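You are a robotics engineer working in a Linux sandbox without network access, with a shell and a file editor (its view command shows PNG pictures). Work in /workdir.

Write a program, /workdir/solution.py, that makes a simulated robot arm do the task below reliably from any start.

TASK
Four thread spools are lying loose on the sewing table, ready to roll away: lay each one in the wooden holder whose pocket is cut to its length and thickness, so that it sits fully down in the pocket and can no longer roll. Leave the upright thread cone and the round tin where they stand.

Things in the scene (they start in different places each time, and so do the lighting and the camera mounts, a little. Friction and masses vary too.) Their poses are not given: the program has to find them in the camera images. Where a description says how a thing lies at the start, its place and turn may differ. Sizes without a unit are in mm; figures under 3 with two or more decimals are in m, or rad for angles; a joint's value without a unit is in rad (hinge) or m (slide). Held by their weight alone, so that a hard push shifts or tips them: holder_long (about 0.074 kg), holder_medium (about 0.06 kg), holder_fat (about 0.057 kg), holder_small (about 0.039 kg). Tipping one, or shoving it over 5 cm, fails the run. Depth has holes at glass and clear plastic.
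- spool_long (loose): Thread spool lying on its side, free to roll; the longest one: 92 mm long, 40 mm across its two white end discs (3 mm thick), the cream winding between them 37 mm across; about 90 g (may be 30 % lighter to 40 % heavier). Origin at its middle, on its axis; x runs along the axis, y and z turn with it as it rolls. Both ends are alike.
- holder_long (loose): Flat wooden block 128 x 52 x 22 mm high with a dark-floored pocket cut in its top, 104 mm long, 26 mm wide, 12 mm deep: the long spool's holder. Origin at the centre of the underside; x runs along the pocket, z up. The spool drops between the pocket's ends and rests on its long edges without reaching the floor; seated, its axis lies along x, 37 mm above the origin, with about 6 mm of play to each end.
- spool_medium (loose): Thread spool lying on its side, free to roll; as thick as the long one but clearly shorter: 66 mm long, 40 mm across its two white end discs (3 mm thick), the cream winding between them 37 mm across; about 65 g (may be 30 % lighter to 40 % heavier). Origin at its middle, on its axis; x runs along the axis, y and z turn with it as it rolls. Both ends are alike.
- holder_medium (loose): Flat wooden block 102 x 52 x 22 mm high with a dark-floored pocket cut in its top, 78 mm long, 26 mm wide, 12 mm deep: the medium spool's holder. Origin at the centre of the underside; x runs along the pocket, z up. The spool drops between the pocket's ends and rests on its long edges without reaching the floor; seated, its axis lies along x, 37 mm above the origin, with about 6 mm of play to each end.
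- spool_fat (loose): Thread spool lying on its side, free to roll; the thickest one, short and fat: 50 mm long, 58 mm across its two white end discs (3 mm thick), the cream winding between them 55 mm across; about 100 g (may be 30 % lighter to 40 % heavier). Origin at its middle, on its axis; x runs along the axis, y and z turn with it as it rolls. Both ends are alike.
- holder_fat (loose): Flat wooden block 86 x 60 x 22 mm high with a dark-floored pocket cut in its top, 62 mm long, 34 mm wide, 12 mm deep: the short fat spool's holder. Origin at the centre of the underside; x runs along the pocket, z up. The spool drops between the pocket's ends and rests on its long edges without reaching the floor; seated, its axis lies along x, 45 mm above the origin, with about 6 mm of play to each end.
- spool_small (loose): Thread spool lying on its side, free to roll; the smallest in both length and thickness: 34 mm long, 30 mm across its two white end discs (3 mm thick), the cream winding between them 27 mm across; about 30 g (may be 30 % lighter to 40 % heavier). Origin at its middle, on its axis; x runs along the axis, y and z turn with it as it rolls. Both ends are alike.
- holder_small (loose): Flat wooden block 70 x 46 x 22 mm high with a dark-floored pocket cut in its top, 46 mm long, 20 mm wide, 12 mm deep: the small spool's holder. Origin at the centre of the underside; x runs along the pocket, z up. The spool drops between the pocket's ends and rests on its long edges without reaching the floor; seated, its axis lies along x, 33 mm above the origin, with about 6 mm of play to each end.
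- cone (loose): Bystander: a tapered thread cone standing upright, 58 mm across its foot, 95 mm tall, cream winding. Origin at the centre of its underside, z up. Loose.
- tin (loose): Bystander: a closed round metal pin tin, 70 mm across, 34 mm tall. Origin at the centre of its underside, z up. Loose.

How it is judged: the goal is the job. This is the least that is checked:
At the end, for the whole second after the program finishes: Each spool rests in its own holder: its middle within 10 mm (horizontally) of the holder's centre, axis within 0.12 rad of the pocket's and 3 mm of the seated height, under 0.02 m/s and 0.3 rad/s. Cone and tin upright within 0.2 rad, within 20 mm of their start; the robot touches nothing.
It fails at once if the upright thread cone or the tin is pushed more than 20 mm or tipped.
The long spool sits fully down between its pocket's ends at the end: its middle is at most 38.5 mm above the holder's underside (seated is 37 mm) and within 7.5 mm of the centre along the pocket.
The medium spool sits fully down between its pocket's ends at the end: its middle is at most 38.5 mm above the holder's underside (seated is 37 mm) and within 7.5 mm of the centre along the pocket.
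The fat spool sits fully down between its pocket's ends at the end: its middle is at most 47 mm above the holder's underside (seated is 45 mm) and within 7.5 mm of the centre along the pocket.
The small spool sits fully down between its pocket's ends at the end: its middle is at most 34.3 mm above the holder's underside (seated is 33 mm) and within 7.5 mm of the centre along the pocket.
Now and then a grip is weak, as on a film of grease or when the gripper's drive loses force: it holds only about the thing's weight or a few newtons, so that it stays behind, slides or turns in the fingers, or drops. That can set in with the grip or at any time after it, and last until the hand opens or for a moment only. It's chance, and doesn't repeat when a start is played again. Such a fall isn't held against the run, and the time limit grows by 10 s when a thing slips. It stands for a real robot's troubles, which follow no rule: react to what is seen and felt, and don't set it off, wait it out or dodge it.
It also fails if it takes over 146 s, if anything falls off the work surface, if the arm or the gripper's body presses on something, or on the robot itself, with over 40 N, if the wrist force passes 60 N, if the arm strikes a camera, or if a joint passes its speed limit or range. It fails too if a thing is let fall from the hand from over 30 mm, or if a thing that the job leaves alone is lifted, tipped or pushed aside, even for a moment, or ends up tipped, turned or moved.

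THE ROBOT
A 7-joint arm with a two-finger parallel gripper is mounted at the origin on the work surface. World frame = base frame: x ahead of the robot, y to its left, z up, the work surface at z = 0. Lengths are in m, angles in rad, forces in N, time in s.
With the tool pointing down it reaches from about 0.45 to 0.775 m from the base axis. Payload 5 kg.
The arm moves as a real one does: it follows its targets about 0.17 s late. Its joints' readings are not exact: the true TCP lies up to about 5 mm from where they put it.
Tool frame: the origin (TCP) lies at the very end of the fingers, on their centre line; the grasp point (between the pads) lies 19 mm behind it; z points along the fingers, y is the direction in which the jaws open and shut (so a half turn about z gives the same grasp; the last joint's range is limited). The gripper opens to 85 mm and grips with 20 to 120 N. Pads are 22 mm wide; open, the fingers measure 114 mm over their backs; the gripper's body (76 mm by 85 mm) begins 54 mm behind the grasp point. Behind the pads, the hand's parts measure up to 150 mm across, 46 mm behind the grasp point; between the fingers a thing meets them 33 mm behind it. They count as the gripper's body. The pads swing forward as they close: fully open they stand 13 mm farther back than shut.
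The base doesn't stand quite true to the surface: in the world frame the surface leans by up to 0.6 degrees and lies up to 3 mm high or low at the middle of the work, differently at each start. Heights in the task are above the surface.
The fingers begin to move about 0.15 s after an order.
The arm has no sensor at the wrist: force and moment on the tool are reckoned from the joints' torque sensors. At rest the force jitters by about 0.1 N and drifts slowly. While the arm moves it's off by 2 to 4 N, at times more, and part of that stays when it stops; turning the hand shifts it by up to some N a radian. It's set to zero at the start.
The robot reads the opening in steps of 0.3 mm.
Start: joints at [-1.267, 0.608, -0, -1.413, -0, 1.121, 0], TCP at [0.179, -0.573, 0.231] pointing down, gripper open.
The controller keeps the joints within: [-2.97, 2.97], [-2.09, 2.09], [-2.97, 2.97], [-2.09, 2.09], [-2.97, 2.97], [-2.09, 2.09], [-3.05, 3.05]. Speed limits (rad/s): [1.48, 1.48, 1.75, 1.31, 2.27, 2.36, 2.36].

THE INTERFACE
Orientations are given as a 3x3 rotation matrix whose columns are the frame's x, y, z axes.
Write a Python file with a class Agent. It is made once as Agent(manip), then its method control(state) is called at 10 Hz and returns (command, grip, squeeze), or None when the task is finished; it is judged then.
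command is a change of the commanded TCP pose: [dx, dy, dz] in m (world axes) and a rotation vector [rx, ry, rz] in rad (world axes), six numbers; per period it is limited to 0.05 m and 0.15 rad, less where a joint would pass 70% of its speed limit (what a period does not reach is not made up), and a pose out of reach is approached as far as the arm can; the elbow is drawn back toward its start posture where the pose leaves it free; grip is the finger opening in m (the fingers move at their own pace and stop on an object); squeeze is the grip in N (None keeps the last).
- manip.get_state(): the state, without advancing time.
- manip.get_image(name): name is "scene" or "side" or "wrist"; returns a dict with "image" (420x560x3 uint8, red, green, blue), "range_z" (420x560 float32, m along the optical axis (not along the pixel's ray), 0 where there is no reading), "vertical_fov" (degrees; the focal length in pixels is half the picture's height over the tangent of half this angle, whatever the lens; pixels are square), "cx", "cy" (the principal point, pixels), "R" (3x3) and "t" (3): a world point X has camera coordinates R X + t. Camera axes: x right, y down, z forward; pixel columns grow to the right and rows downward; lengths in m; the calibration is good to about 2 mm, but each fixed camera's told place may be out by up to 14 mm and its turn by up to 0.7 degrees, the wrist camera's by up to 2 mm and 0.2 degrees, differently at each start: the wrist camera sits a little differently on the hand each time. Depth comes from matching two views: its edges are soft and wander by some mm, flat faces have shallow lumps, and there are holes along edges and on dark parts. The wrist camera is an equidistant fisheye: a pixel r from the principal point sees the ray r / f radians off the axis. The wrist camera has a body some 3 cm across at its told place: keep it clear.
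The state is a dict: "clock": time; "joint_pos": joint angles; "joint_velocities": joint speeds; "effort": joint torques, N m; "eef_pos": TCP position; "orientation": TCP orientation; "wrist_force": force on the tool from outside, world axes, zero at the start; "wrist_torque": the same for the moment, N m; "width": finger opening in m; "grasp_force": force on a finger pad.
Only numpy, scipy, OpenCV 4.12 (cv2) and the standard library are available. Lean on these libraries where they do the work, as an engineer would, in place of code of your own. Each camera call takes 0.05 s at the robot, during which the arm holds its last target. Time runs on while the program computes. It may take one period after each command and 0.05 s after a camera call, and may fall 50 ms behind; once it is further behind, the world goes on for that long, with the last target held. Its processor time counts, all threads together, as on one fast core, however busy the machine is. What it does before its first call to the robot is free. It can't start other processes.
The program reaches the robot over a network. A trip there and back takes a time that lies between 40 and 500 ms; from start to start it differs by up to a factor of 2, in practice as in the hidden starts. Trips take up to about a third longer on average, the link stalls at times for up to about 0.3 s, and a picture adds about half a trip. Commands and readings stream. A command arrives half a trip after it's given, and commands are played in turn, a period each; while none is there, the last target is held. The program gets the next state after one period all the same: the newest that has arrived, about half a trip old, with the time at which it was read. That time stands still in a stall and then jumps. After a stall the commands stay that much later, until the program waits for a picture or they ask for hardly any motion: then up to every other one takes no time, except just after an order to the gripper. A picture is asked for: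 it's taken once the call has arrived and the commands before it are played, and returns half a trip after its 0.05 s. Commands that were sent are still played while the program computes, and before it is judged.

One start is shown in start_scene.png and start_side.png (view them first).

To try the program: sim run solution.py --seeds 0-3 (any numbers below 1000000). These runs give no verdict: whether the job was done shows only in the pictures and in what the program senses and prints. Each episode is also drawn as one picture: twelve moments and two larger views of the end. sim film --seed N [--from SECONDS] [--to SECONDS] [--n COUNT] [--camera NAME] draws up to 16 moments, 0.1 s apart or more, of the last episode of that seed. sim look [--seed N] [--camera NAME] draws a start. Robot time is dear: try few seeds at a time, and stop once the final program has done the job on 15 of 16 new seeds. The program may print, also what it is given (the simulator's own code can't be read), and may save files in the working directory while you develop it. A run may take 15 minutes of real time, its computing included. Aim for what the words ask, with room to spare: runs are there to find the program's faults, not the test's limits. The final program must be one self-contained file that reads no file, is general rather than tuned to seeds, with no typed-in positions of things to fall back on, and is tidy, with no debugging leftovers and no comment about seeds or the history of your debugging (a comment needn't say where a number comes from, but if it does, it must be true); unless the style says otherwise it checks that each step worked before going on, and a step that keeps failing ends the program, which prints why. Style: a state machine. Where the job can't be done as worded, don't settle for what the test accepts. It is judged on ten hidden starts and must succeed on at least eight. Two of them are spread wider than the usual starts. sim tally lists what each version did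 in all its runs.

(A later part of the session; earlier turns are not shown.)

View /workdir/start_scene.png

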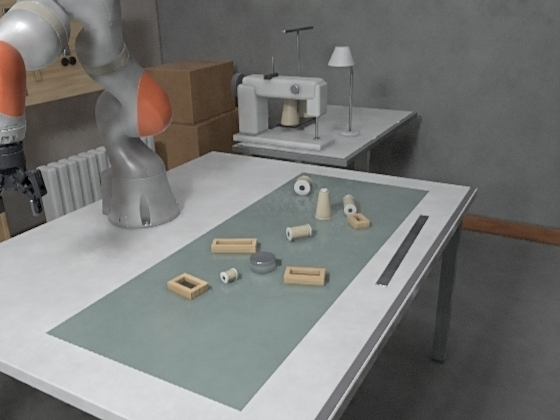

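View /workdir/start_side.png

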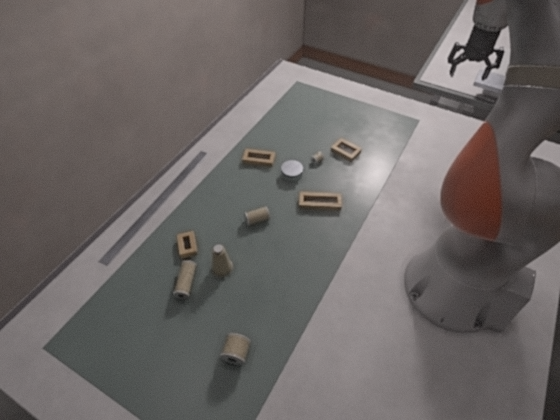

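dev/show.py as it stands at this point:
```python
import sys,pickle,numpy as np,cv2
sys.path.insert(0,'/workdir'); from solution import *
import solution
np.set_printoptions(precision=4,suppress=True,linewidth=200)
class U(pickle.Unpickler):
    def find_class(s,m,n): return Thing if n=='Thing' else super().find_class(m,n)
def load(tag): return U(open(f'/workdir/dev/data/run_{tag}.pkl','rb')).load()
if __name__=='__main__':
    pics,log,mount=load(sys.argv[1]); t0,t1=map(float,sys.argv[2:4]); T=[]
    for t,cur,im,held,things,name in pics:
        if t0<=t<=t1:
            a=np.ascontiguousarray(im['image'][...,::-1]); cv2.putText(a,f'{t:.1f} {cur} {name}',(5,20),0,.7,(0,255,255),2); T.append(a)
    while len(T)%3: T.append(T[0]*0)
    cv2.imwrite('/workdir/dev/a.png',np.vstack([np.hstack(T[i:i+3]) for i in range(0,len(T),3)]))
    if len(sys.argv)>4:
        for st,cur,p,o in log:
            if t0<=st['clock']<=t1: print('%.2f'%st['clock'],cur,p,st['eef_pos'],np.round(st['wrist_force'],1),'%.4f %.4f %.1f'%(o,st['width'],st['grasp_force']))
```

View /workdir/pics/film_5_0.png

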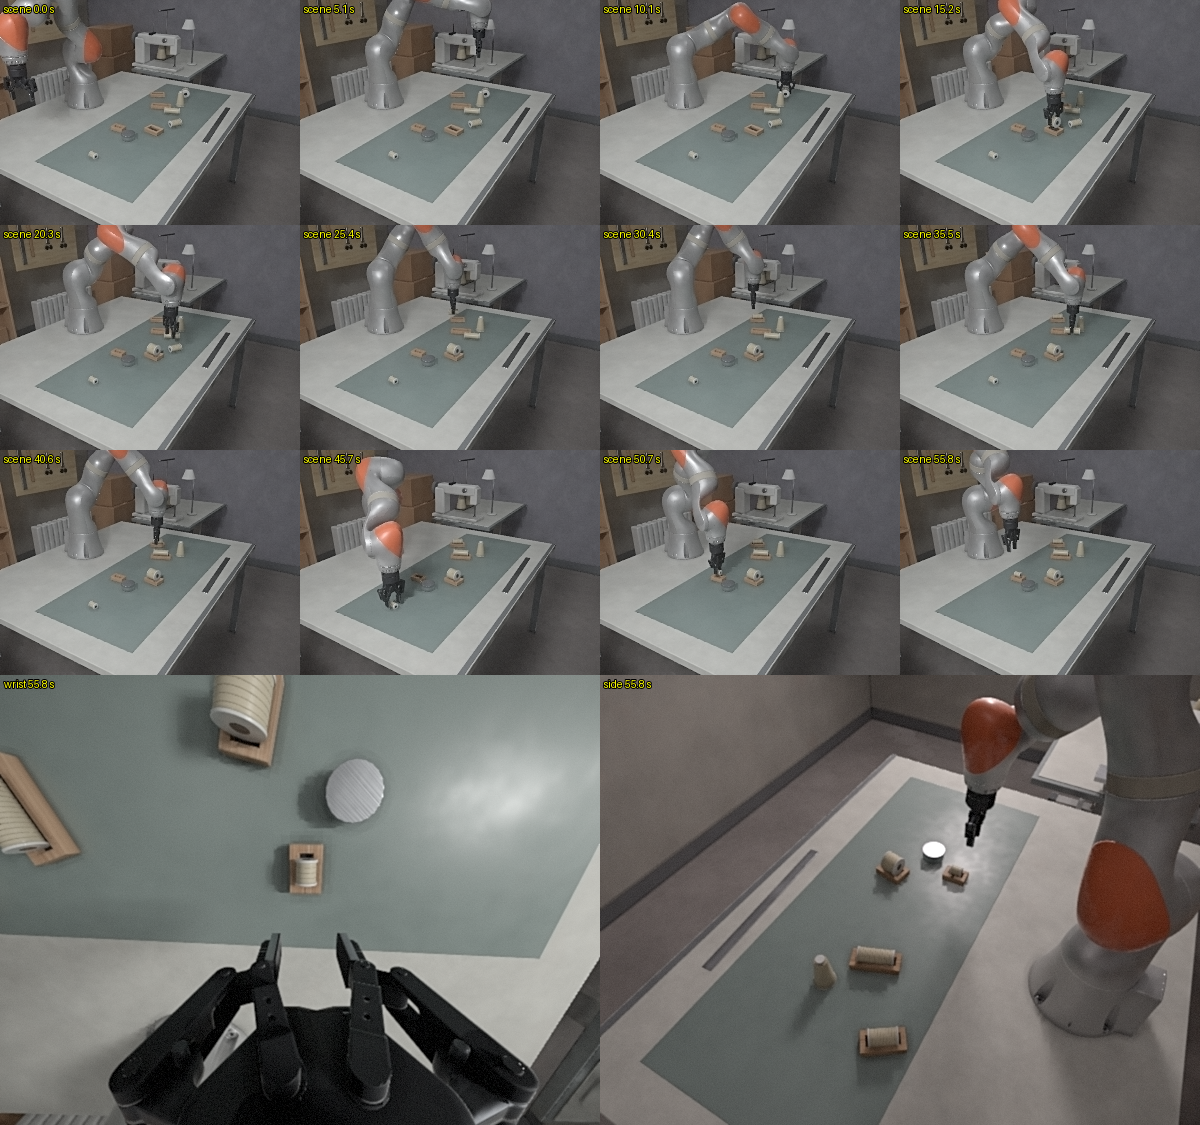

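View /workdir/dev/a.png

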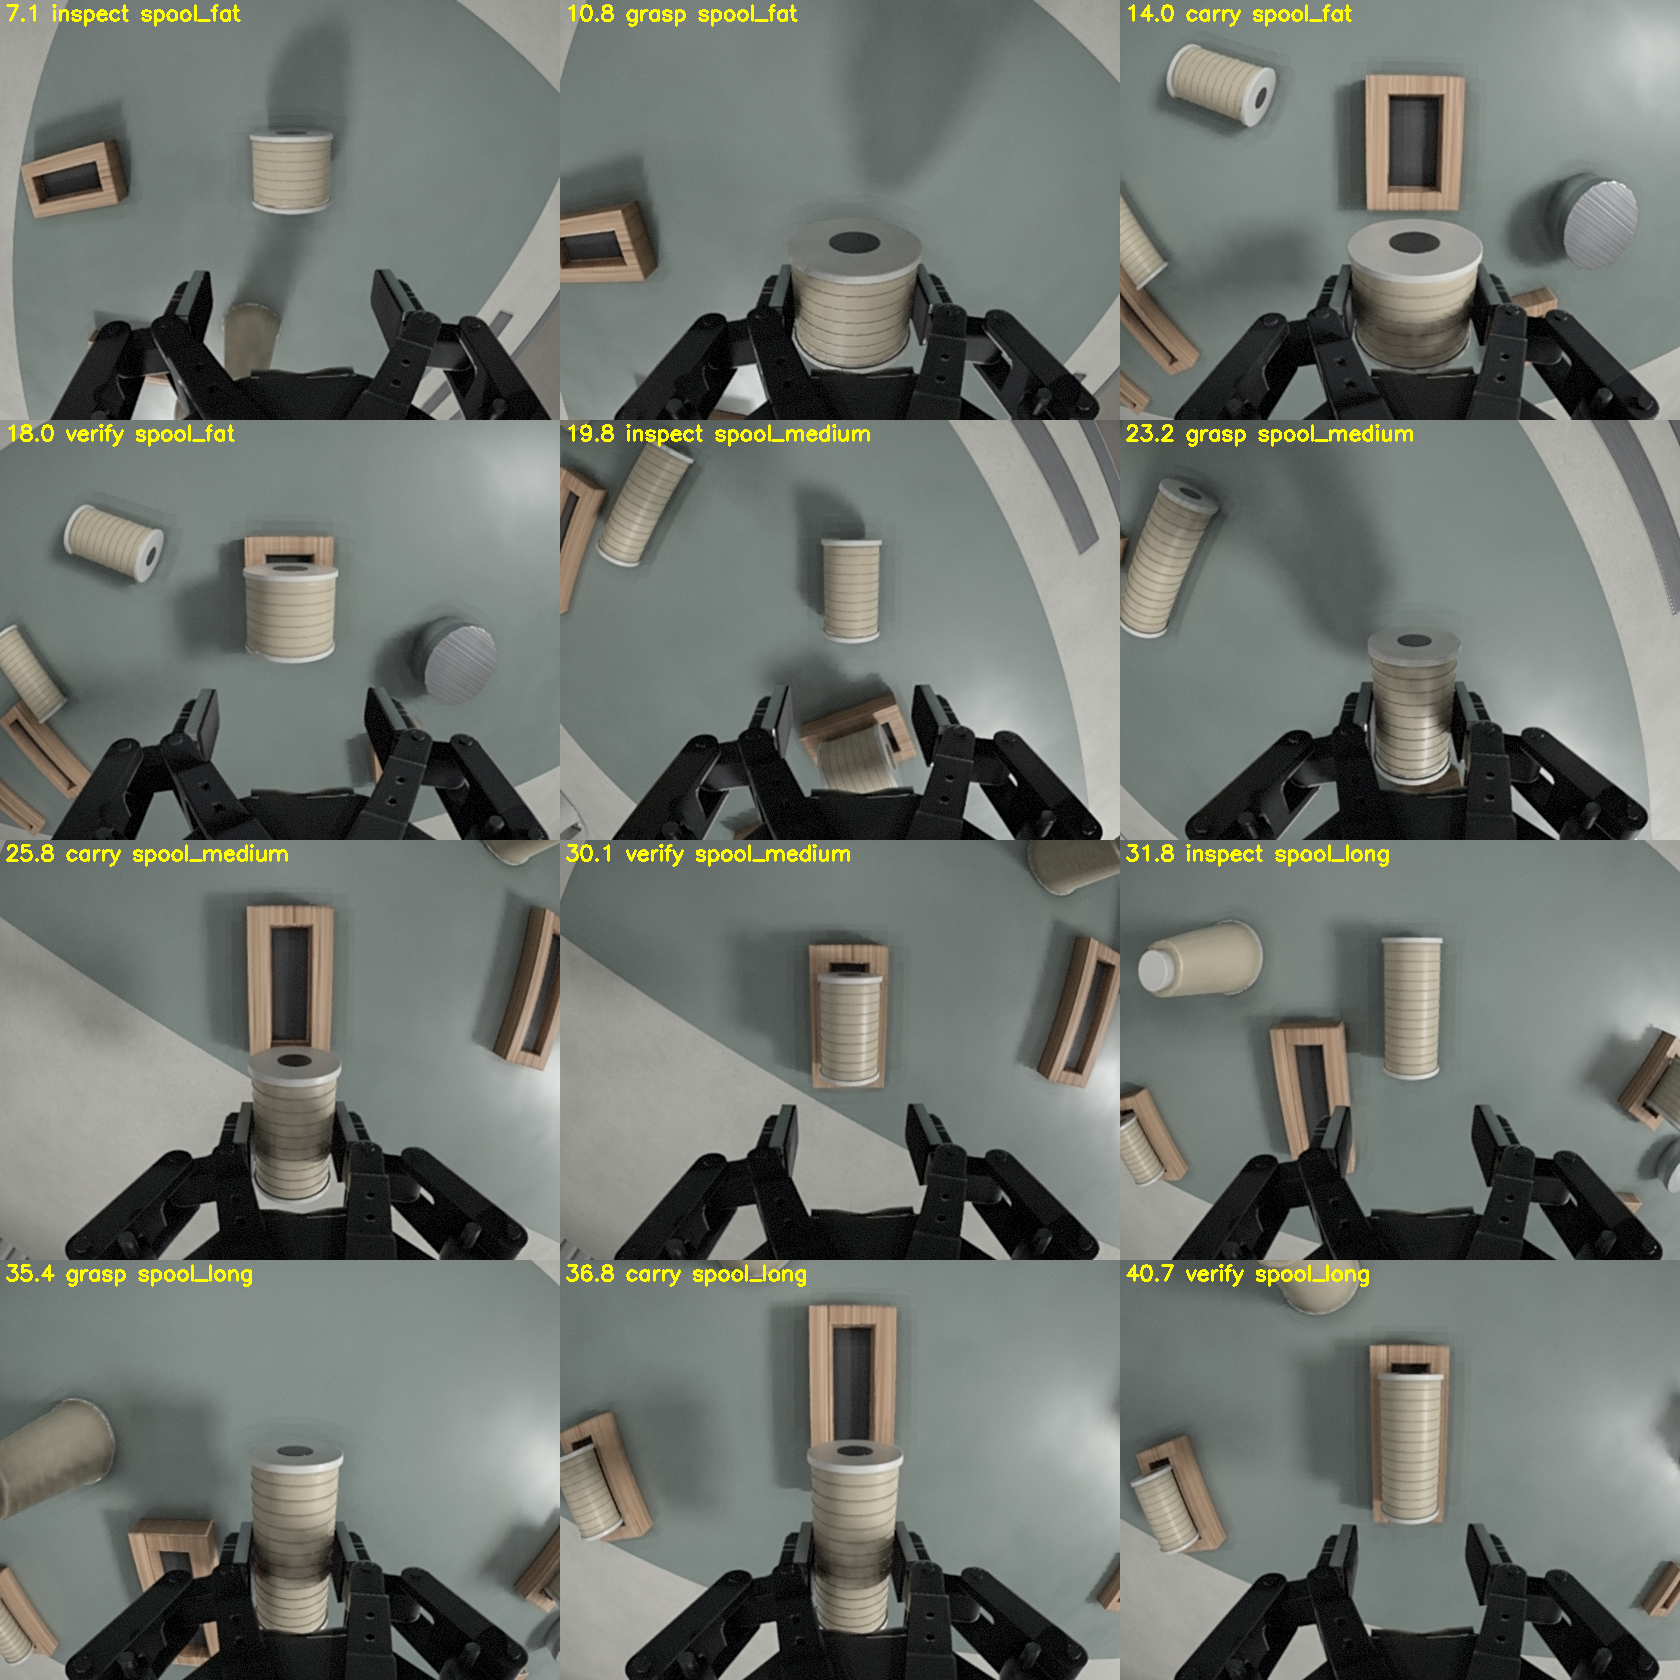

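```bash
cd /workdir; cat > dev/t2.py <<'E'
from show import *
for tag in sys.argv[1:]:
  pics,log,mount=load(tag); T=[]
  for i,(t,cur,im,held,things,name) in enumerate(pics):
    if cur in('carry','verify'):
        v=View(im,mount); sc=Scene(); sc.things=dict(things); h0=things[HOLDER_OF[name]]; s0=things.get(name); m=sc.update(v,held and name); h=sc.things[h0.name]
        sgn=np.sign(h.axis@v.hand_frame[:,0])
        print(t,cur,name,'holder moved',(h.origin-h0.origin)@v.hand_frame*1000,np.array(v.evidence_for(h)), 'spool moved',s0 and (sc.things[name].origin-s0.origin)@v.hand_frame*1000)
        for th in [h]+([sc.things[name]] if s0 else []):
            P=v.raised[th.distance(v.raised)<.01]; q=(P-th.origin)@th.frame
            if th is h: q=q[abs(q[:,2]-.022)<.003]
            else: q=q[P[:,2]>.03]
            print('      extent',th.name,np.percentile(q[:,0]*np.sign(th.axis@v.hand_frame[:,0]),[.1,99.9])*1000)
        P=v.raised[h.distance(v.raised)<.05]; q=(P-h.origin)@h.frame; q[:,:2]*=sgn
        a=np.zeros((300,500,3),'u1'); o=np.argsort(q[:,2]); q=q[o]; col=cv2.applyColorMap(np.clip(q[:,2]/.06*255,0,255).astype('u1'),cv2.COLORMAP_TURBO)[:,0]
        a[np.clip(q[:,1]*3500+150,0,299).astype(int),np.clip(q[:,0]*3500+250,0,499).astype(int)]=col
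        for hf in(h.shape.half,h.shape.pocket): cv2.rectangle(a,tuple((np.array([250,150])-hf*3500).astype(int)),tuple((np.array([250,150])+hf*3500).astype(int)),(255,255,255))
        T.append(a)
  cv2.imwrite('dev/a.png',np.vstack([np.hstack(T[i:i+2]) for i in range(0,len(T)-1,2)]))
E
python3 dev/t2.py 1859122_4851 1859114_4850; python3 dev/show.py 1859114_4850 20 31 x | cut -c1-150 ; python3 dev/t2.py 1859114_4850 >/dev/null
```

View /workdir/dev/a.png

```text
12.2917 carry spool_small holder moved [ 2.4181  2.0245 -0.195 ] [1. 0.] spool moved None
      extent holder_small [-35.5066  34.3196]
16.3 verify spool_small holder moved [-0.683  -0.3782  0.1298] [0.5926 0.    ] spool moved [-0.2715 -0.405   1.5462]
      extent holder_small [-35.2554  35.6964]
      extent spool_small [-18.3824  17.2013]
23.4917 carry spool_fat holder moved [-2.4861  0.2929  0.0494] [0.9909 0.    ] spool moved None
      extent holder_fat [-43.4182  43.0433]
27.5167 verify spool_fat holder moved [-0.5576 -0.762   0.182 ] [0.2212 0.    ] spool moved [0.128  0.016  1.9856]
      extent holder_fat [24.1771 43.9646]
      extent spool_fat [-28.0189  25.45  ]
36.925 carry spool_long holder moved [ 0.7003 -1.3311 -0.2167] [0.6779 0.    ] spool moved None
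      extent holder_long [-32.739   64.3337]
40.85 verify spool_long holder moved [-0.0142 -0.0775  0.1945] [0.3173 0.    ] spool moved [ 2.4133 -0.3094  1.8112]
      extent holder_long [-64.1944  63.8007]
      extent spool_long [-50.1186  43.6791]
48.8167 carry spool_medium holder moved [ 1.7647 -3.7057 -0.0513] [0.8994 0.    ] spool moved None
      extent holder_medium [-43.9797  51.135 ]
52.85 verify spool_medium holder moved [-0.5178 -0.1842  0.0533] [0.3609 0.    ] spool moved [ 1.9313 -0.4252  1.7546]
      extent holder_medium [-51.1826  51.2737]
      extent spool_medium [-36.2214  31.208 ]
14.0083 carry spool_fat holder moved [1.7797 1.1469 0.1173] [0.9879 0.    ] spool moved None
      extent holder_fat [-43.1938  42.303 ]
18.025 verify spool_fat holder moved [0. 0. 0.] [0.2 0. ] spool moved [-0.2657  0.1381  1.9714]
      extent holder_fat [23.283  42.6044]
      extent spool_fat [-25.9502  25.6704]
25.7833 carry spool_medium holder moved [-0.6086 -0.6336 -0.0543] [0.8787 0.    ] spool moved None
      extent holder_medium [-41.8947  50.852 ]
30.1333 verify spool_medium holder moved [-0.9874 -0.0544  0.1557] [0.3757 0.0079] spool moved [3.1952 0.0481 1.9083]
      extent holder_medium [-50.4594  51.7217]
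      extent spool_medium [-37.8977  29.7167]
36.7583 carry spool_long holder moved [-0.3594  0.5763 -0.1075] [0.6538 0.    ] spool moved None
      extent holder_long [-21.5404  63.9067]
40.7083 verify spool_long holder moved [-1.2683  0.0939  0.2686] [0.3125 0.0231] spool moved [2.8894 0.1845 2.0041]
      extent holder_long [-62.4664  64.3377]
      extent spool_long [-50.3372  42.6498]
49.2167 carry spool_small holder moved [-2.1757  2.2636 -0.0466] [0.9907 0.    ] spool moved None
      extent holder_small [-35.2139  35.1637]
53.2667 verify spool_small holder moved [-0.2081 -0.0286  0.1338] [0.5926 0.    ] spool moved [-0.3711  0.2421  1.7457]
      extent holder_small [-34.9876  35.0537]
      extent spool_small [-18.0531  17.3775]
20.03 grasp [ 0.6444 -0.0405  0.0897] [ 0.6407 -0.0456  0.0958] [-10.8 -13.4   0.3] 0.0600 0.0599 0.0
20.13 grasp [ 0.6516 -0.03    0.0781] [ 0.6407 -0.0456  0.0958] [-11.1 -13.3   0.5] 0.0600 0.0599 0.0
20.23 grasp [ 0.6586 -0.0194  0.0664] [ 0.6417 -0.0445  0.0944] [-11.5 -14.3   1.1] 0.0600 0.0599 0.0
20.33 grasp [ 0.662  -0.014   0.0607] [ 0.6452 -0.0398  0.089 ] [-10.6 -14.4   1.8] 0.0600 0.0599 0.0
20.43 grasp [ 0.662  -0.014   0.0607] [ 0.6509 -0.0315  0.0798] [ -9.2 -14.3   0.5] 0.0600 0.0599 0.0
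20.53 grasp [ 0.662  -0.014   0.0607] [ 0.6564 -0.0228  0.0703] [ -9.1 -13.4   0.2] 0.0600 0.0599 0.0
20.63 grasp [ 0.662  -0.014   0.0607] [ 0.6598 -0.0172  0.0642] [ -9.4 -12.6  -0.9] 0.0600 0.0599 0.0
20.73 grasp [ 0.662  -0.014   0.0607] [ 0.6612 -0.0151  0.0618] [ -9.6 -12.6   0.4] 0.0600 0.0599 0.0
20.83 grasp [ 0.662  -0.014   0.0571] [ 0.6618 -0.0144  0.061 ] [-10.1 -13.1   1.1] 0.0600 0.0599 0.0
20.93 grasp [ 0.662  -0.014   0.0501] [ 0.6619 -0.0141  0.0608] [-10.4 -13.1   0.6] 0.0600 0.0599 0.0
21.03 grasp [ 0.662  -0.014   0.0395] [ 0.6621 -0.0141  0.0599] [-10.1 -12.8   1.3] 0.0600 0.0599 0.0
21.13 grasp [ 0.6621 -0.014   0.0289] [ 0.6621 -0.014   0.0566] [-10.  -12.7   1.8] 0.0600 0.0599 0.0
21.23 grasp [ 0.6621 -0.014   0.0183] [ 0.6622 -0.014   0.0502] [ -9.7 -12.6   2.7] 0.0600 0.0599 0.0
21.33 grasp [ 0.6621 -0.014   0.0113] [ 0.6622 -0.014   0.0412] [-10.3 -11.7   2.2] 0.0600 0.0599 0.0
21.43 grasp [ 0.6621 -0.014   0.0077] [ 0.6622 -0.014   0.0312] [ -9.3 -11.1   0.9] 0.0600 0.0599 0.0
21.53 grasp [ 0.6621 -0.014   0.0077] [ 0.6621 -0.014   0.0216] [-10.  -11.8   0.1] 0.0600 0.0599 0.0
21.63 grasp [ 0.6621 -0.014   0.0077] [ 0.662  -0.014   0.0143] [ -9.5 -12.6  -0.8] 0.0600 0.0599 0.0
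21.73 grasp [ 0.6621 -0.014   0.0077] [ 0.662  -0.014   0.0101] [ -9.5 -11.8  -0.2] 0.0600 0.0599 0.0
21.83 grasp [ 0.6621 -0.014   0.0077] [ 0.662  -0.014   0.0085] [ -9.3 -11.5   0.8] 0.0000 0.0599 0.0
21.93 grasp [ 0.6621 -0.014   0.0077] [ 0.662 -0.014  0.008] [ -9.3 -11.8   1.2] 0.0000 0.0599 0.0
22.03 grasp [ 0.6621 -0.014   0.0077] [ 0.662  -0.014   0.0078] [ -9.4 -11.7   1.2] 0.0000 0.0599 0.0
22.13 grasp [ 0.6621 -0.014   0.0077] [ 0.6621 -0.014   0.0078] [ -9.5 -11.7   1. ] 0.0000 0.0493 0.0
22.23 grasp [ 0.6621 -0.014   0.0077] [ 0.6621 -0.014   0.0078] [-10.3 -11.7   5.1] 0.0000 0.0361 31.2
22.33 grasp [ 0.6621 -0.014   0.0077] [ 0.6621 -0.014   0.0078] [-10.2 -11.7   3.6] 0.0000 0.0361 31.1
22.43 grasp [ 0.6621 -0.014   0.0116] [ 0.6621 -0.014   0.0078] [-10.1 -11.7   3.7] 0.0000 0.0361 31.1
22.53 grasp [ 0.6621 -0.014   0.0194] [ 0.6621 -0.014   0.0078] [-10.  -11.8   3.5] 0.0000 0.0361 31.1
22.63 grasp [ 0.6621 -0.014   0.0311] [ 0.662  -0.014   0.0086] [ -9.7 -11.8  -1.3] 0.0000 0.0361 30.8
22.73 grasp [ 0.6621 -0.014   0.0388] [ 0.6619 -0.014   0.0122] [ -9.3 -12.2  -3.6] 0.0000 0.0361 30.8
22.83 grasp [ 0.6621 -0.014   0.0427] [ 0.6619 -0.014   0.0192] [ -9.8 -11.1  -3.1] 0.0000 0.0361 30.8
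22.93 grasp [ 0.6621 -0.014   0.0427] [ 0.6621 -0.014   0.0282] [-10.  -11.8  -2.9] 0.0000 0.0361 30.8
23.03 grasp [ 0.6621 -0.014   0.0427] [ 0.6622 -0.014   0.0357] [-10.  -13.7  -1.8] 0.0000 0.0361 30.8
23.13 grasp [ 0.6621 -0.014   0.0427] [ 0.6622 -0.014   0.0402] [ -9.5 -13.4  -2. ] 0.0000 0.0361 30.8
23.23 grasp [ 0.6621 -0.014   0.0427] [ 0.6621 -0.014   0.0419] [-10.2 -12.7  -2.4] 0.0000 0.0361 30.8
23.48 carry [ 0.6569 -0.0065  0.0432] [ 0.662  -0.014   0.0426] [-10.1 -12.5  -2.8] 0.0000 0.0361 30.8
23.58 carry [0.6464 0.0084 0.0444] [ 0.662  -0.014   0.0427] [ -9.8 -12.7  -3. ] 0.0000 0.0361 30.8
23.68 carry [0.6298 0.03   0.0462] [ 0.6608 -0.0123  0.0428] [ -9.8 -14.2  -1.3] 0.0000 0.0361 30.8
23.78 carry [0.6129 0.0506 0.0515] [ 0.656  -0.0054  0.0433] [ -7.8 -15.1  -1.6] 0.0000 0.0361 30.8
23.88 carry [0.5958 0.0698 0.0612] [0.6466 0.0081 0.0443] [ -8.  -14.8  -1.8] 0.0000 0.0361 30.8
23.98 carry [0.5771 0.0894 0.0632] [0.6327 0.0267 0.0467] [ -8.1 -13.7  -2.5] 0.0000 0.0361 30.8
24.08 carry [0.5577 0.1086 0.064 ] [0.6169 0.0464 0.0519] [ -8.5 -13.9  -2.9] 0.0000 0.0361 30.8
24.18 carry [0.5377 0.1273 0.0644] [0.6    0.0659 0.0581] [ -8.2 -13.7   0. ] 0.0000 0.0361 30.8
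24.28 carry [0.5173 0.1454 0.0644] [0.5818 0.0855 0.0616] [ -8.4 -13.3  -0.9] 0.0000 0.0361 30.8
24.38 carry [0.4969 0.1629 0.0604] [0.5626 0.1047 0.0632] [ -9.3 -12.9   0. ] 0.0000 0.0361 30.8
24.48 carry [0.476  0.1803 0.0622] [0.5428 0.1235 0.064 ] [-10.  -11.8  -1.2] 0.0000 0.0361 30.8
24.58 carry [0.4549 0.1976 0.0646] [0.5227 0.1418 0.0633] [ -8.5 -11.9   0.2] 0.0000 0.0361 30.8
24.68 carry [0.4338 0.2148 0.067 ] [0.5021 0.1595 0.062 ] [-10.  -11.4  -0.9] 0.0000 0.0361 30.8
24.78 carry [0.4128 0.2321 0.0696] [0.4813 0.177  0.0626] [ -9.5 -10.8  -1.3] 0.0000 0.0361 30.8
24.88 carry [0.3917 0.2494 0.0722] [0.4603 0.1944 0.0644] [-10.5 -11.7  -1.6] 0.0000 0.0361 30.8
24.98 carry [0.3707 0.2667 0.0749] [0.4393 0.2117 0.0666] [ -8.5 -12.3  -1.3] 0.0000 0.0361 30.8
25.08 carry [0.3496 0.2838 0.0777] [0.4182 0.2289 0.0691] [ -9.3 -10.1  -2.3] 0.0000 0.0361 30.8
25.18 carry [0.3281 0.3005 0.0806] [0.3972 0.2462 0.0717] [ -9.9 -11.   -2.9] 0.0000 0.0361 30.8
25.28 carry [0.3134 0.3111 0.0825] [0.3761 0.2634 0.0744] [ -9.6 -11.1  -0.6] 0.0000 0.0361 30.8
25.38 carry [0.3059 0.3162 0.0835] [0.355  0.2805 0.0771] [ -8.5 -10.7  -0.9] 0.0000 0.0361 30.8
25.48 carry [0.3059 0.3162 0.0835] [0.3351 0.2958 0.0797] [-10.6  -9.8   0. ] 0.0000 0.0361 30.8
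25.58 carry [0.3059 0.3162 0.0835] [0.3199 0.3068 0.0817] [-9.7 -9.5 -1.3] 0.0000 0.0361 30.8
25.68 carry [0.3059 0.3162 0.0835] [0.3111 0.3129 0.0828] [-10.7  -9.3  -0.5] 0.0000 0.0361 30.8
25.78 carry [0.3059 0.3162 0.0835] [0.3076 0.3151 0.0832] [-10.   -9.5   0.3] 0.0000 0.0361 30.8
26.03 place [0.3108 0.3195 0.0754] [0.306  0.3161 0.0834] [-9.6 -9.9  0.3] 0.0000 0.0361 30.8
26.13 place [0.3206 0.3259 0.0672] [0.3059 0.3162 0.0834] [ -9.8 -10.2   0.4] 0.0000 0.0361 30.8
26.23 place [0.3355 0.3352 0.0548] [0.3072 0.317  0.0815] [-11.7 -10.4   1. ] 0.0000 0.0361 30.8
26.33 place [0.3459 0.3416 0.0481] [0.3117 0.32   0.076 ] [-13.3 -10.6   0.3] 0.0000 0.0361 30.8
26.43 place [0.3517 0.3451 0.0481] [0.3206 0.326  0.0679] [-13.3 -11.3   0.6] 0.0000 0.0361 30.8
26.53 place [0.3517 0.3451 0.0459] [0.3321 0.3332 0.0585] [-11.9  -9.1  -0.7] 0.0000 0.0361 30.8
26.63 place [0.3517 0.3451 0.0436] [0.3419 0.3392 0.0521] [-11.9  -9.9  -2.1] 0.0000 0.0361 30.8
26.73 place [0.3517 0.3451 0.0414] [0.3481 0.3429 0.049 ] [-11.4 -10.   -1.2] 0.0000 0.0361 30.8
26.83 place [0.3517 0.3451 0.0414] [0.3505 0.3443 0.0465] [-11.4 -10.6  -0.2] 0.0000 0.0361 30.8
26.92 place [0.3517 0.3451 0.0414] [0.3512 0.3448 0.0446] [-11.7 -10.5  -0.2] 0.0000 0.0361 30.8
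26.92 place [0.3517 0.3451 0.0414] [0.3512 0.3448 0.0446] [-11.7 -10.5  -0.2] 0.0000 0.0361 30.8
27.13 place [0.3517 0.3451 0.0406] [0.3516 0.345  0.0418] [-11.   -9.8  -0.3] 0.0000 0.0361 30.8
27.23 place [0.3517 0.3451 0.039 ] [0.3517 0.3451 0.0415] [-11.   -9.4  -0.2] 0.0000 0.0361 30.8
27.33 place [0.3517 0.3451 0.0366] [0.3517 0.3451 0.0414] [-10.8  -9.4  -0.2] 0.0000 0.0361 30.8
27.43 place [0.3517 0.3451 0.0342] [0.3517 0.3451 0.0414] [-10.7  -9.5   0. ] 0.0000 0.0361 30.8
27.53 place [0.3517 0.3451 0.0318] [0.3517 0.3451 0.041 ] [-10.8  -9.3   0.3] 0.0000 0.0361 30.8
27.63 place [0.3517 0.3451 0.0302] [0.3517 0.3451 0.0401] [-11.1  -9.    0.1] 0.0000 0.0361 30.8
27.73 place [0.3517 0.3451 0.0294] [0.3517 0.3451 0.0384] [-11.   -9.2  -0.1] 0.0000 0.0361 30.8
27.83 place [0.3517 0.3451 0.0294] [0.3517 0.3451 0.0362] [-11.6  -9.   -0.1] 0.0000 0.0361 30.8
27.93 place [0.3517 0.3451 0.0294] [0.3517 0.3451 0.0339] [-11.9  -8.9   0.2] 0.0000 0.0361 30.8
28.03 place [0.3517 0.3451 0.0294] [0.3517 0.3451 0.0319] [-11.8  -9.    0.7] 0.0000 0.0361 30.8
28.13 place [0.3517 0.3451 0.0294] [0.3517 0.3451 0.0305] [-11.6  -8.7   0.6] 0.0000 0.0361 30.8
28.23 place [0.3517 0.3451 0.0294] [0.3517 0.3451 0.0298] [-11.5  -9.    0.2] 0.0540 0.0361 30.8
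28.33 place [0.3517 0.3451 0.0294] [0.3517 0.3451 0.0295] [-11.4  -8.9   0.5] 0.0540 0.0361 30.8
28.43 place [0.3517 0.3451 0.0294] [0.3517 0.3451 0.0294] [-11.4  -8.9   0.5] 0.0540 0.0361 30.8
28.53 place [0.3517 0.3451 0.0294] [0.3517 0.3451 0.0294] [-11.2  -8.9   0.6] 0.0540 0.0361 30.8
28.63 place [0.3517 0.3451 0.0294] [0.3517 0.3451 0.0294] [-11.3  -9.    1.1] 0.0540 0.0374 0.0
28.73 place [0.3517 0.3451 0.0294] [0.3517 0.3451 0.0294] [-11.2  -8.8   1.1] 0.0540 0.0515 0.0
28.83 place [0.3517 0.3451 0.0332] [0.3517 0.3451 0.0294] [-11.2  -8.8   1.1] 0.0540 0.0541 0.0
28.93 place [0.3517 0.3451 0.0407] [0.3517 0.3451 0.0294] [-11.2  -8.8   1.1] 0.0540 0.0541 0.0
29.03 place [0.3517 0.3451 0.0519] [0.3517 0.3451 0.0294] [-11.2  -8.9   1.2] 0.0540 0.0541 0.0
29.13 place [0.3517 0.3451 0.0632] [0.3517 0.3451 0.0295] [-11.3  -8.9   0.8] 0.0540 0.0541 0.0
29.23 place [0.3517 0.3451 0.0707] [0.3517 0.3451 0.0311] [-11.2  -9.1  -1.3] 0.0540 0.0541 0.0
29.33 place [0.3517 0.3451 0.0744] [0.3517 0.345  0.0356] [-10.8  -8.9  -2.3] 0.0540 0.0541 0.0
29.43 verify [0.3476 0.3425 0.0785] [0.3517 0.3451 0.0435] [-10.5  -9.   -2.8] 0.0540 0.0541 0.0
29.53 verify [0.3392 0.3371 0.0868] [0.3517 0.3452 0.0535] [-11.8  -8.3  -2.4] 0.0540 0.0541 0.0
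29.63 verify [0.3307 0.3316 0.0953] [0.3518 0.3452 0.0627] [-10.9  -9.1  -2.6] 0.0540 0.0541 0.0
29.73 verify [0.3265 0.3289 0.0995] [0.3517 0.3451 0.0694] [-9.7 -8.2 -2.2] 0.0540 0.0541 0.0
29.83 verify [0.3265 0.3289 0.0995] [0.3498 0.344  0.0745] [-9.3 -7.2 -2.5] 0.0540 0.0541 0.0
29.93 verify [0.3265 0.3289 0.0995] [0.3449 0.3408 0.0806] [-9.8 -7.7 -1.6] 0.0540 0.0541 0.0
30.03 verify [0.3265 0.3289 0.0995] [0.3378 0.3363 0.0881] [-9.4 -8.9 -0.9] 0.0540 0.0541 0.0
30.13 verify [0.3265 0.3289 0.0995] [0.3317 0.3323 0.0944] [-10.3  -8.2  -0.1] 0.0540 0.0541 0.0
30.55 inspect [0.3388 0.3223 0.0994] [0.3266 0.3289 0.0995] [-8.8 -8.3 -1.4] 0.0600 0.0541 0.0
30.65 inspect [0.3632 0.3079 0.0991] [0.3265 0.3289 0.0995] [-9.1 -7.9 -1.2] 0.0600 0.0541 0.0
30.75 inspect [0.3986 0.2831 0.0986] [0.3294 0.3274 0.0995] [-13.2  -6.8  -0. ] 0.0600 0.0541 0.0
30.85 inspect [0.4317 0.255  0.0982] [0.3408 0.3213 0.0994] [-13.8  -7.    0.2] 0.0600 0.0599 0.0
30.95 inspect [0.4621 0.224  0.0977] [0.3628 0.3082 0.0991] [-14.3  -6.   -0.5] 0.0600 0.0599 0.0
```

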